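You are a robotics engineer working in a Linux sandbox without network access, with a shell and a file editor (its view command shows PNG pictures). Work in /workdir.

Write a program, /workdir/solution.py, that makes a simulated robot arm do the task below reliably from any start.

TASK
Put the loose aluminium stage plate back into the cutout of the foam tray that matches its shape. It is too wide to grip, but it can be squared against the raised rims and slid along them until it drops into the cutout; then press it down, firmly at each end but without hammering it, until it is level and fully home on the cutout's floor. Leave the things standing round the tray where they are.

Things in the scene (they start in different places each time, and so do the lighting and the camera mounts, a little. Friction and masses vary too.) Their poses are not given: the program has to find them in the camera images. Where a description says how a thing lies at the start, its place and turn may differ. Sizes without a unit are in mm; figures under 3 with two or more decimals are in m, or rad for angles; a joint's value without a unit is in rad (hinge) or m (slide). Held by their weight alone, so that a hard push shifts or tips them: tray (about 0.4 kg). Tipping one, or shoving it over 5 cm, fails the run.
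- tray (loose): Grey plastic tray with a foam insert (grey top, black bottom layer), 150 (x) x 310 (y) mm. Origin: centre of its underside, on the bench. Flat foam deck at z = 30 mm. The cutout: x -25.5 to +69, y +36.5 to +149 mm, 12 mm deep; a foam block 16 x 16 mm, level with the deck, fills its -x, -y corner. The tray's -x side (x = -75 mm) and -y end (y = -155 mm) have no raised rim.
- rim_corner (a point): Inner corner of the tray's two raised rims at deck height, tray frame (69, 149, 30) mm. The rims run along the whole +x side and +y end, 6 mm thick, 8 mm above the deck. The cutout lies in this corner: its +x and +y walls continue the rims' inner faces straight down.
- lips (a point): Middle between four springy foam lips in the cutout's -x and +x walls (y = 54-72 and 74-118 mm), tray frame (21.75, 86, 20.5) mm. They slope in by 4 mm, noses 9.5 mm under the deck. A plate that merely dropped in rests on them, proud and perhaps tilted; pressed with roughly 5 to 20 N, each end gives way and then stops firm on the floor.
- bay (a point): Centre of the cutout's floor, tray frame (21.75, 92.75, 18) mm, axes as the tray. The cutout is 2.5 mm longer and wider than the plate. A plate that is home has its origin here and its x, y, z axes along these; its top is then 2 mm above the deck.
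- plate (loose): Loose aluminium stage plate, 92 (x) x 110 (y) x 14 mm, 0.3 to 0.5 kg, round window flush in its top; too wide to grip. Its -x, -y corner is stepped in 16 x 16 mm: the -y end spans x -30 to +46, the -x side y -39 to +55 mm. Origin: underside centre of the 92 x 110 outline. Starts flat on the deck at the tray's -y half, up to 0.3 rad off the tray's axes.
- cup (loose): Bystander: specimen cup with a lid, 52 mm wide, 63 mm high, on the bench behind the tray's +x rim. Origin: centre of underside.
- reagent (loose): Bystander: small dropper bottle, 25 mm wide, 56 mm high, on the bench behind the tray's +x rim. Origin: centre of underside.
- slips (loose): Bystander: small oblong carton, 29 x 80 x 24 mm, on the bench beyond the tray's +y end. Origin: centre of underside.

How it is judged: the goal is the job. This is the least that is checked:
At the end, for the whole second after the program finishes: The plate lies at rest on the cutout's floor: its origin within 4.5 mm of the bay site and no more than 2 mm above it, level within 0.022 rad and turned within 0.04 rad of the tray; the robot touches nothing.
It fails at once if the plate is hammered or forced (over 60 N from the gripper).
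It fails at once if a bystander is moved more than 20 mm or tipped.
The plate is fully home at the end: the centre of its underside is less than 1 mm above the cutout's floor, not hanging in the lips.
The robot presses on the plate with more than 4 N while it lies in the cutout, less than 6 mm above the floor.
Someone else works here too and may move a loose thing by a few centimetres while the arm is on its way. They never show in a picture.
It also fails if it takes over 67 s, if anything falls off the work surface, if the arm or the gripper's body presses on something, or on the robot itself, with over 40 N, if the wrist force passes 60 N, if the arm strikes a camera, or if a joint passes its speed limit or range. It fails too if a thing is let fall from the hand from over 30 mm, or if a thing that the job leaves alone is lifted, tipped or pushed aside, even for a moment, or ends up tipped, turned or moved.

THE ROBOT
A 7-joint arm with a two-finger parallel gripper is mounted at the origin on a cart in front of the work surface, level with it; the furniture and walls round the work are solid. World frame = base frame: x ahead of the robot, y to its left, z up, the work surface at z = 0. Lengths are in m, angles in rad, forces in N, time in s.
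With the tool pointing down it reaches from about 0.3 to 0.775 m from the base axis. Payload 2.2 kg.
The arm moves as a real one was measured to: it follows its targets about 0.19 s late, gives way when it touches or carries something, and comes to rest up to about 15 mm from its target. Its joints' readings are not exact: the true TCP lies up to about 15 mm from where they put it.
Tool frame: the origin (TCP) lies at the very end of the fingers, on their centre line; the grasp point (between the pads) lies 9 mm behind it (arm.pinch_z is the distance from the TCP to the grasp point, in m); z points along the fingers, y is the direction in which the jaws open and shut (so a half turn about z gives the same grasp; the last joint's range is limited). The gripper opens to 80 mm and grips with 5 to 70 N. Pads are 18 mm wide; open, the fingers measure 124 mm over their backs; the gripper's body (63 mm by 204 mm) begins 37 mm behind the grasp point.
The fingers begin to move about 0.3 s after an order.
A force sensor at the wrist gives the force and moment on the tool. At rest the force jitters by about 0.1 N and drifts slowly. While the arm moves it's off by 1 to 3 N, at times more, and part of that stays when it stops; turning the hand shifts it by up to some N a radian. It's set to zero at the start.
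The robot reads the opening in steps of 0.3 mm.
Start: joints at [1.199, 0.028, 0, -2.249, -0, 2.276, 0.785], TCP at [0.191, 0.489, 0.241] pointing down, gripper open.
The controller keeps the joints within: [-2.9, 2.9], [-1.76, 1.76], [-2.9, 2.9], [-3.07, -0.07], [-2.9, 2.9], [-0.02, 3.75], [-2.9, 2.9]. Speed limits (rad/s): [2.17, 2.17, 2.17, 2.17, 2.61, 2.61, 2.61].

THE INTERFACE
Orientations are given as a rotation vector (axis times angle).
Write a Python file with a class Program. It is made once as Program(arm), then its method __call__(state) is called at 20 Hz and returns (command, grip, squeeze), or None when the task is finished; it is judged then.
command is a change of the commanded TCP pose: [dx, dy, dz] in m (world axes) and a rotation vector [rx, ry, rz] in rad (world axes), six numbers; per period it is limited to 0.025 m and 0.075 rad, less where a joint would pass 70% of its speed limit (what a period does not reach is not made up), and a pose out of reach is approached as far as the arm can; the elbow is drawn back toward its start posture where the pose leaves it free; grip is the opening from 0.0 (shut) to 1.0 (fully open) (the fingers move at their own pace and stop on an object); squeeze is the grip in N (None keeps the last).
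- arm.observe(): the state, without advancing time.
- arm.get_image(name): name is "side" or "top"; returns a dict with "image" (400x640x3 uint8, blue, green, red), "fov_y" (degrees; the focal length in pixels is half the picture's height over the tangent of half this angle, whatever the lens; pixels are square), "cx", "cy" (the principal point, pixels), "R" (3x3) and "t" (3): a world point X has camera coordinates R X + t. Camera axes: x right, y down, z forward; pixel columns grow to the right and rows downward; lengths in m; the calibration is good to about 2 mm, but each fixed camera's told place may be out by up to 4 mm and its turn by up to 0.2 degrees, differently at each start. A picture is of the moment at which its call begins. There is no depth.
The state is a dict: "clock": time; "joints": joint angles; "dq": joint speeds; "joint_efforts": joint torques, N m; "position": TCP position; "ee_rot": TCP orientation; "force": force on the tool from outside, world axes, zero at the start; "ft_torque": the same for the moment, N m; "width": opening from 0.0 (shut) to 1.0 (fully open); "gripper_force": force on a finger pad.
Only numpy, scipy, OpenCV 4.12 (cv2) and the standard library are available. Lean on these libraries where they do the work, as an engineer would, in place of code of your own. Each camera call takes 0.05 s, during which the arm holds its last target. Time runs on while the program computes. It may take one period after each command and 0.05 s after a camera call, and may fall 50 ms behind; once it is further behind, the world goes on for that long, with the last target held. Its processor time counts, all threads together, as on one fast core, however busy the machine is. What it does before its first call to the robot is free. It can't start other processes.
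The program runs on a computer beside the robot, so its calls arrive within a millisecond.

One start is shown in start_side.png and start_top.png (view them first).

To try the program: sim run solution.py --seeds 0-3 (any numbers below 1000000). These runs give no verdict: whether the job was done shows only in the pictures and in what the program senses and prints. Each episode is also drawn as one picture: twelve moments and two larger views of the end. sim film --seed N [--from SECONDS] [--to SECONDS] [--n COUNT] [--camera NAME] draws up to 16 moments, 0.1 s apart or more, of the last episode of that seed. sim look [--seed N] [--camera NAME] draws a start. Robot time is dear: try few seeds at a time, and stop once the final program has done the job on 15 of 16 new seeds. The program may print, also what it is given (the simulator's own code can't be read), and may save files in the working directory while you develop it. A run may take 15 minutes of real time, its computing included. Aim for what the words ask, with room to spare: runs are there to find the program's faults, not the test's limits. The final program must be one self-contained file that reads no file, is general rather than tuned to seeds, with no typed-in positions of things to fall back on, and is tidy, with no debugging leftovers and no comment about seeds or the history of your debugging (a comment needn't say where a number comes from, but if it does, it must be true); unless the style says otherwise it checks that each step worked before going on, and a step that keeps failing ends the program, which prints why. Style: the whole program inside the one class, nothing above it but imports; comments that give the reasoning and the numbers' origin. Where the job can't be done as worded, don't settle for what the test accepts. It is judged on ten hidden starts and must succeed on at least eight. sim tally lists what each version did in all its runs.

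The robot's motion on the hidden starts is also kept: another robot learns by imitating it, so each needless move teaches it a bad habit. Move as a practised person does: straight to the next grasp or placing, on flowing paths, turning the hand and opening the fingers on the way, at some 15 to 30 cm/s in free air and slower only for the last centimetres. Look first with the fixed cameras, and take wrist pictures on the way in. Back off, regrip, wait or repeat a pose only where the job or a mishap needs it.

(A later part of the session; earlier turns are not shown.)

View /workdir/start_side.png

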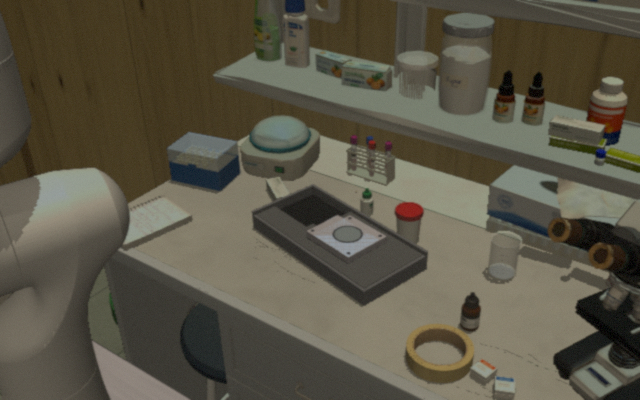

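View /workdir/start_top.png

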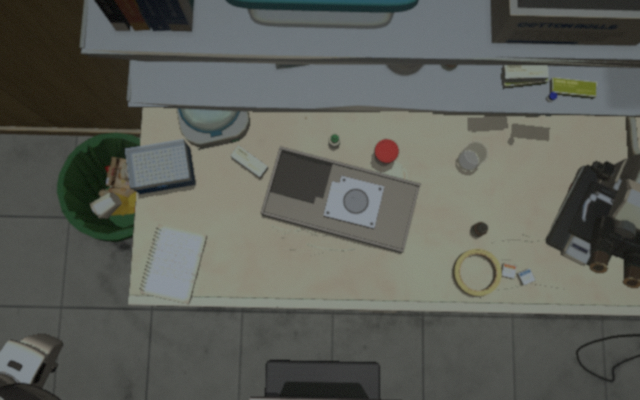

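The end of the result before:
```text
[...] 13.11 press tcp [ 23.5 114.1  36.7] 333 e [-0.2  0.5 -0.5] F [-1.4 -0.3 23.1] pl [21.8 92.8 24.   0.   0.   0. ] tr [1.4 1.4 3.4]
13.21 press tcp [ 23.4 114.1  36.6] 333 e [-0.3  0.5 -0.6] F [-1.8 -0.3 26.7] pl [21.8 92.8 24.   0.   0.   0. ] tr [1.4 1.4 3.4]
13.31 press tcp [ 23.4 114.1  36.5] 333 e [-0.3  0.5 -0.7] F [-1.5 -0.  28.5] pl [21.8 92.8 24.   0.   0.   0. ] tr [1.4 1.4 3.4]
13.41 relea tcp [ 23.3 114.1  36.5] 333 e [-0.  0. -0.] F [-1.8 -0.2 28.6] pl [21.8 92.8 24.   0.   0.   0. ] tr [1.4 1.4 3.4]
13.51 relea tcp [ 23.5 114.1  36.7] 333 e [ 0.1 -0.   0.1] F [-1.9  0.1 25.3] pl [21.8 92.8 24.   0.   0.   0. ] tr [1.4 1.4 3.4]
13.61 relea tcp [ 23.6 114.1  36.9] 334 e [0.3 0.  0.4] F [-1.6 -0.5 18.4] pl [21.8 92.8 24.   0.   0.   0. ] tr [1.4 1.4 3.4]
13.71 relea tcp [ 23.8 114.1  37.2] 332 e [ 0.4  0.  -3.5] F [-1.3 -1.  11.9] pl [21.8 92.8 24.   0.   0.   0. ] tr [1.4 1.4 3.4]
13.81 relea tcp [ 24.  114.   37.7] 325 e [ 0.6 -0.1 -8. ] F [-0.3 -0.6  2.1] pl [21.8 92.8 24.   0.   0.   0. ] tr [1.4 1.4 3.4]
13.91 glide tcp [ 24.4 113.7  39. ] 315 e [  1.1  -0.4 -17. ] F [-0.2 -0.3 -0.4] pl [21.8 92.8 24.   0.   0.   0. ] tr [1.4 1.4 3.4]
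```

```bash
cd /workdir; python3 show.py 13 2 3.9 7 | cut -c1-150; python3 show.py 12 2 3.8 6.3 | cut -c1-150;python3 show.py 4 2 3.8 7 | cut -c1-150
```

View /workdir/z.png

```text
3.97 land tcp [-39.9 -54.4  53.8] 242 e [-1.3  3.7  9.6] F [0.5 1.1 0.4] pl [ -18.9  -42.8   30.     0.     0.  -299. ] tr [ 0.1 -0.   0.4]
4.12 slide tcp [-40.  -56.6  50.5] 245 e [-0.6 -0.2  0. ] F [-1.9  1.4  6.6] pl [ -18.8  -42.9   30.     0.     0.  -298.9] tr [0.  0.  0.3]
4.27 slide tcp [-39.1 -56.6  50.6] 247 e [-5.8 -1.8  0.2] F [-1.8  0.5  4.7] pl [ -17.2  -43.3   30.     0.     0.  -288.8] tr [ 0.  -0.   0.2]
4.42 slide tcp [-34.4 -56.5  50.7] 252 e [-9.2 -4.   0.3] F [-1.5  0.3  4.6] pl [ -12.5  -43.    30.     0.     0.  -283.5] tr [ 0.1 -0.   0.5]
4.57 slide tcp [-26.8 -55.9  50.8] 260 e [-9.7 -5.7  0.4] F [-1.5  0.4  5.3] pl [  -4.9  -42.2   30.     0.     0.  -279. ] tr [ 0.1 -0.   0.7]
4.72 slide tcp [-19.5 -53.   50.9] 265 e [-10.1  -5.5   0.4] F [-1.8 -0.4  4.5] pl [   2.6  -40.    30.     0.     0.  -301.8] tr [0.1 0.  0.4]
4.87 slide tcp [-13.5 -49.4  50.7] 261 e [-9.2 -7.6  0.3] F [-3.1 -0.5  5.4] pl [   8.7  -36.9   30.     0.     0.  -316. ] tr [ 0.1 -0.   0.7]
5.02 slide tcp [ -9.8 -47.1  50.8] 256 e [ -9.2 -13.    0.3] F [-2.3 -2.1  4. ] pl [  10.4  -36.1   30.     0.    -0.  -328.2] tr [1.8 0.9 2.6]
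5.17 slide tcp [ -6.5 -41.5  50.7] 255 e [ -9.3 -15.4   0.3] F [-2.  -2.   5.4] pl [  10.3  -32.9   30.     0.    -0.  -334.8] tr [4.8 3.2 6.5]
5.32 relea tcp [ -2.6 -32.3  50.8] 258 e [ 2.7  6.4 -7.4] F [-2.  -1.6  4.4] pl [   7.5  -34.4   30.     0.    -0.  -353.6] tr [8.8 6.7 9.5]
5.42 glide tcp [ -0.5 -27.7  51.4] 260 e [  4.8  11.  -13.5] F [ 0.8  2.  -0.2] pl [   7.5  -34.4   30.     0.    -0.  -353.6] tr [8.8 6.7 9.5]
5.52 glide tcp [  0.4 -30.3  53.9] 262 e [  5.7   8.4 -24.8] F [ 0.3  1.4 -0. ] pl [   7.5  -34.4   30.     0.    -0.  -353.6] tr [8.8 6.7 9.5]
5.62 glide tcp [  1.5 -36.4  59.7] 266 e [  7.1   0.8 -36.4] F [-0.1  1.  -0.1] pl [   7.5  -34.4   30.     0.    -0.  -353.6] tr [8.8 6.7 9.5]
5.72 glide tcp [  2.5 -40.6  69.4] 266 e [  9.5 -11.1 -41. ] F [ 0.3  0.4 -1. ] pl [   7.5  -34.4   30.     0.    -0.  -353.6] tr [8.8 6.7 9.5]
5.82 glide tcp [  3.9 -40.9  84.1] 265 e [ 13.2 -25.2 -37.1] F [-0.2  0.2 -0.3] pl [   7.5  -34.4   30.     0.    -0.  -353.6] tr [8.8 6.7 9.5]
5.92 glide tcp [  4.7 -33.5 101.1] 268 e [ 17.4 -37.3 -27.2] F [ 0.5 -0.2  0.8] pl [   7.5  -34.4   30.     0.    -0.  -353.6] tr [8.8 6.7 9.5]
6.02 glide tcp [  3.3 -17.6 115.5] 276 e [ 20.2 -45.5 -16.6] F [0.5 0.6 1.4] pl [   7.5  -34.4   30.     0.    -0.  -353.6] tr [8.8 6.7 9.5]
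6.12 glide tcp [ -0.7   3.9 124.4] 285 e [ 20.4 -48.4 -11.3] F [1.2 0.9 0.7] pl [   7.5  -34.4   30.     0.    -0.  -353.6] tr [8.8 6.7 9.5]
6.22 glide tcp [ -6.2  27.1 128.2] 292 e [ 19.  -49.5 -11.1] F [0.7 0.5 2. ] pl [   7.5  -34.4   30.     0.    -0.  -353.6] tr [8.8 6.7 9.5]
6.32 glide tcp [-11.7  49.5 130.2] 296 e [ 17.7 -51.5 -12.8] F [-0.1  0.9 -0.1] pl [   7.5  -34.4   30.     0.    -0.  -353.6] tr [8.8 6.7 9.5]
6.42 glide tcp [-16.4  72.3 132.9] 300 e [ 17.3 -53.1 -13.6] F [0.6 0.7 0.7] pl [   7.5  -34.4   30.     0.    -0.  -353.6] tr [8.8 6.7 9.5]
6.52 glide tcp [-20.6  96.3 137.3] 306 e [ 17.3 -53.5 -12.9] F [ 1.   0.8 -0.3] pl [   7.5  -34.4   30.     0.    -0.  -353.6] tr [8.8 6.7 9.5]
6.62 glide tcp [-25.5 121.  142.2] 312 e [ 16.2 -50.5 -11.2] F [0.3 1.1 0.1] pl [   7.5  -34.4   30.     0.    -0.  -353.6] tr [8.8 6.7 9.5]
6.72 glide tcp [-31.6 145.4 146.5] 317 e [ 13.1 -43.7  -9.5] F [-0.2 -0.1  0.1] pl [   7.5  -34.4   30.     0.    -0.  -353.6] tr [8.8 6.7 9.5]
6.82 glide tcp [-38.1 167.9 149.9] 321 e [  8.8 -34.4  -8.1] F [0.8 1.1 0.6] pl [   7.5  -34.4   30.     0.    -0.  -353.6] tr [8.8 6.7 9.5]
6.92 glide tcp [-43.1 186.8 152.6] 323 e [  5.1 -22.6  -6.4] F [-0.4  1.3 -0.1] pl [   7.5  -34.4   30.     0.    -0.  -353.6] tr [8.8 6.7 9.5]
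3.87 land tcp [-32.2 -90.1  52.4] 218 e [-0.1  4.4  9.7] F [0.1 1.1 0.3] pl [ -13.4  -75.1   30.     0.     0.  -231.4] tr [-0.  -0.   0.1]
4.02 slide tcp [-31.8 -91.8  49.9] 222 e [-0.6 -0.2  0. ] F [-2.5  2.3  7.2] pl [ -13.4  -75.1   30.     0.     0.  -231.9] tr [-0.  -0.   0.1]
4.17 slide tcp [-31.4 -92.   49.9] 223 e [-6.2 -2.1 -0. ] F [-3.3  1.4  7.2] pl [ -12.2  -75.8   30.     0.     0.  -217.2] tr [-0.  -0.   0.1]
4.32 slide tcp [-28.9 -91.8  50.2] 225 e [-11.5  -4.2   0.3] F [-2.3  0.8  3. ] pl [  -9.7  -75.7   30.     0.     0.  -213.9] tr [-0.   0.  -0.1]
4.47 slide tcp [-21.9 -91.3  50.1] 232 e [-12.2  -6.    0.3] F [-2.6  0.2  6.2] pl [  -2.9  -74.9   30.     0.     0.  -210.2] tr [0.  0.  0.2]
4.62 slide tcp [-13.7 -89.8  50.3] 235 e [-10.1  -9.1   0.4] F [-2.3 -0.4  4.4] pl [   5.4  -73.2   30.     0.     0.  -208.8] tr [0.  0.  0.3]
4.77 slide tcp [ -7.4 -85.8  50.3] 232 e [ -7.  -13.3   0.4] F [-2.  -1.2  4.8] pl [  11.8  -69.2   30.     0.     0.  -206.7] tr [ 0.  -0.   0.3]
4.92 slide tcp [ -4.8 -81.2  50.2] 229 e [ -6.6 -18.2   0.3] F [-2.5 -3.1  5.5] pl [  13.4  -66.7   30.     0.     0.  -226.1] tr [0.8 0.9 2.8]
5.07 slide tcp [ -3.9 -72.8  50.2] 228 e [ -7.8 -19.3   0.3] F [-2.6 -2.8  4.3] pl [  12.3  -60.7   30.     0.     0.  -238.3] tr [2.5 2.9 7.7]
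5.22 slide tcp [ -1.2 -60.6  50.2] 230 e [ -7.2 -16.6   0.3] F [-1.7 -1.4  3.1] pl [  12.5  -52.6   30.     0.    -0.  -274.6] tr [ 4.2  5.  12.4]
5.37 slide tcp [  2.3 -50.9  50.1] 234 e [ -6.  -16.2   0.2] F [-2.7 -2.3  4.8] pl [  10.5  -51.5   30.     0.    -0.  -317.6] tr [ 4.5  5.3 15. ]
5.52 relea tcp [  4.9 -44.1  50.2] 236 e [ 1.7  4.6 -7.4] F [-1.  -1.5  2.6] pl [   7.6  -54.1   30.     0.    -0.  -345.3] tr [ 6.9  7.8 18.4]
5.62 glide tcp [  6.7 -39.9  50.8] 238 e [  3.6   8.9 -13.5] F [ 0.2  1.5 -0.2] pl [   7.6  -54.1   30.     0.    -0.  -345.3] tr [ 6.9  7.8 18.4]
5.72 glide tcp [  7.9 -42.2  53.2] 239 e [  4.7   6.6 -24.9] F [-0.   0.9 -0.5] pl [   7.6  -54.1   30.     0.    -0.  -345.3] tr [ 6.9  7.8 18.4]
5.82 glide tcp [  9.5 -47.5  58.7] 243 e [  6.8  -0.2 -37. ] F [-0.3  0.5 -0.1] pl [   7.6  -54.1   30.     0.    -0.  -345.3] tr [ 6.9  7.8 18.4]
5.92 glide tcp [ 10.8 -51.5  68.2] 242 e [ 10.2 -11.9 -41.8] F [ 0.1 -0.  -0.3] pl [   7.6  -54.1   30.     0.    -0.  -345.3] tr [ 6.9  7.8 18.4]
6.02 glide tcp [ 12.2 -51.4  83.2] 241 e [ 15.5 -25.1 -37.9] F [ 0.2 -0.6 -0.1] pl [   7.6  -54.1   30.     0.    -0.  -345.3] tr [ 6.9  7.8 18.4]
6.12 glide tcp [ 12.3 -43.1 100.5] 244 e [ 21.  -35.8 -27.8] F [ 0.4 -1.2  1.6] pl [   7.6  -54.1   30.     0.    -0.  -345.3] tr [ 6.9  7.8 18.4]
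6.22 glide tcp [  9.2 -27.2 115.1] 252 e [ 24.7 -43.4 -17.1] F [0.1 0.4 2.1] pl [   7.6  -54.1   30.     0.    -0.  -345.3] tr [ 6.9  7.8 18.4]
3.80 land tcp [-25.3 -84.7  55.1] 282 e [-1.8  3.3  9.1] F [-0.3  0.8  0.4] pl [  -8.   -68.1   30.     0.     0.  -197.2] tr [ 0.  -0.   0.6]
3.95 slide tcp [-25.5 -86.1  50.7] 284 e [-0.6 -0.2  0. ] F [-3.7  0.9  7.6] pl [  -8.   -68.1   30.     0.     0.  -197. ] tr [ 0.  -0.   0.7]
4.10 slide tcp [-24.7 -86.2  51.1] 287 e [-5.7 -1.9  0.3] F [-2.5  0.6  3. ] pl [  -6.7  -68.2   30.     0.     0.  -187.1] tr [ 0.  -0.   0.6]
4.25 slide tcp [-20.2 -85.9  51. ] 291 e [-9.5 -3.9  0.3] F [-2.5 -0.1  4.4] pl [  -2.3  -67.7   30.     0.     0.  -177.6] tr [ 0.  -0.   0.7]
4.40 slide tcp [-12.3 -84.7  51.2] 300 e [-9.  -5.4  0.5] F [-2.4  0.1  4.4] pl [   5.5  -66.    30.     0.     0.  -167.4] tr [ 0.  -0.   0.6]
4.55 slide tcp [ -5.  -83.1  51.2] 305 e [ -5.7 -11.1   0.5] F [-2.4  0.1  4.7] pl [  12.7  -64.    30.     0.     0.  -157.3] tr [ 0.  -0.   0.5]
4.70 slide tcp [ -1.7 -79.5  51.2] 302 e [ -4.7 -16.9   0.4] F [-2.6 -2.9  5. ] pl [  16.1  -60.3   30.     0.     0.  -156. ] tr [ 0.  -0.   0.6]
4.85 slide tcp [ -1.4 -71.5  51.1] 298 e [ -6.  -18.6   0.3] F [-2.6 -2.3  4.9] pl [  15.6  -52.8   30.     0.     0.  -147.2] tr [0.6 0.6 2.3]
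5.00 slide tcp [ -0.4 -59.4  51.1] 297 e [ -6.1 -16.2   0.4] F [-2.1 -1.1  2.8] pl [  16.2  -40.6   30.     0.     0.  -145. ] tr [0.7 0.6 3.4]
5.15 slide tcp [  3.1 -47.8  50.9] 302 e [ -3.8 -14.4   0.2] F [-4.7 -2.3  6.9] pl [  18.2  -30.8   30.     0.     0.  -137.6] tr [0.8 0.7 3.5]
5.30 slide tcp [  4.8 -42.2  51. ] 303 e [ -3.8 -18.6   0.3] F [-2.7 -2.3  4.2] pl [  16.6  -30.7   30.     0.     0.  -143.3] tr [1.4 1.3 4.1]
5.45 slide tcp [  6.7 -34.   51. ] 304 e [ -3.4 -20.2   0.3] F [-1.8 -2.1  2.9] pl [  17.1  -24.2   30.     0.     0.  -139.9] tr [2.3 2.2 5.1]
5.60 slide tcp [  8.6 -23.7  50.9] 307 e [ -3.4 -19.6   0.2] F [-2.8 -2.3  5.3] pl [  15.8  -20.3   30.     0.     0.  -160.9] tr [2.4 2.4 5.7]
5.75 slide tcp [  9.7 -13.2  51. ] 309 e [ -4.2 -18.9   0.3] F [-1.7 -1.7  3.6] pl [  14.6  -12.7   30.     0.     0.  -187.8] tr [4.3 4.6 4.6]
5.90 relea tcp [11.3 -3.  50.9] 310 e [ 1.1  6.6 -7.6] F [-2.9 -2.8  4.8] pl [  12.6  -13.2   30.     0.    -0.  -211.5] tr [5.3 5.6 4.1]
6.00 glide tcp [12.5  0.8 51.6] 313 e [  2.2  10.3 -13.6] F [ 0.1  1.6 -0.1] pl [  12.6  -13.2   30.     0.    -0.  -211.5] tr [5.3 5.6 4.1]
6.10 glide tcp [14.  -1.6 54. ] 315 e [  3.7   8.  -25. ] F [-0.4  1.2 -0.4] pl [  12.6  -13.2   30.     0.    -0.  -211.5] tr [5.3 5.6 4.1]
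6.20 glide tcp [16.7 -6.1 59.8] 321 e [  7.2   2.  -36.6] F [-0.   0.9 -0.2] pl [  12.6  -13.2   30.     0.    -0.  -211.5] tr [5.3 5.6 4.1]
6.30 glide tcp [18.9 -8.7 69.8] 325 e [ 12.7  -7.6 -40.6] F [-0.5 -0.  -0.5] pl [  12.6  -13.2   30.     0.    -0.  -211.5] tr [5.3 5.6 4.1]
6.40 glide tcp [19.9 -8.  84.5] 326 e [ 19.7 -19.4 -36.6] F [ 0.6 -0.5  0. ] pl [  12.6  -13.2   30.     0.    -0.  -211.5] tr [5.3 5.6 4.1]
6.50 glide tcp [ 18.7  -1.4 101.3] 328 e [ 27.1 -30.5 -26.7] F [0.2 0.1 0.3] pl [  12.6  -13.2   30.     0.    -0.  -211.5] tr [5.3 5.6 4.1]
6.60 glide tcp [ 13.4  12.2 115.5] 333 e [ 32.4 -38.9 -16. ] F [0.4 0.2 1. ] pl [  12.6  -13.2   30.     0.    -0.  -211.5] tr [5.3 5.6 4.1]
6.70 glide tcp [  4.2  31.1 124. ] 340 e [ 33.9 -42.4 -10.8] F [ 0.5 -0.1  0.6] pl [  12.6  -13.2   30.     0.    -0.  -211.5] tr [5.3 5.6 4.1]
6.80 glide tcp [ -7.6  52.4 127.4] 344 e [ 32.9 -43.4 -10.7] F [-0.8  1.3 -0.1] pl [  12.6  -13.2   30.     0.    -0.  -211.5] tr [5.3 5.6 4.1]
6.90 glide tcp [-19.7  73.8 128.8] 347 e [ 31.6 -44.3 -12.6] F [0.3 1.1 0.2] pl [  12.6  -13.2   30.     0.    -0.  -211.5] tr [5.3 5.6 4.1]
7.00 glide tcp [-31.2  95.8 131.1] 349 e [ 30.8 -44.6 -13.6] F [0.3 0.4 0.1] pl [  12.6  -13.2   30.     0.    -0.  -211.5] tr [5.3 5.6 4.1]
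```

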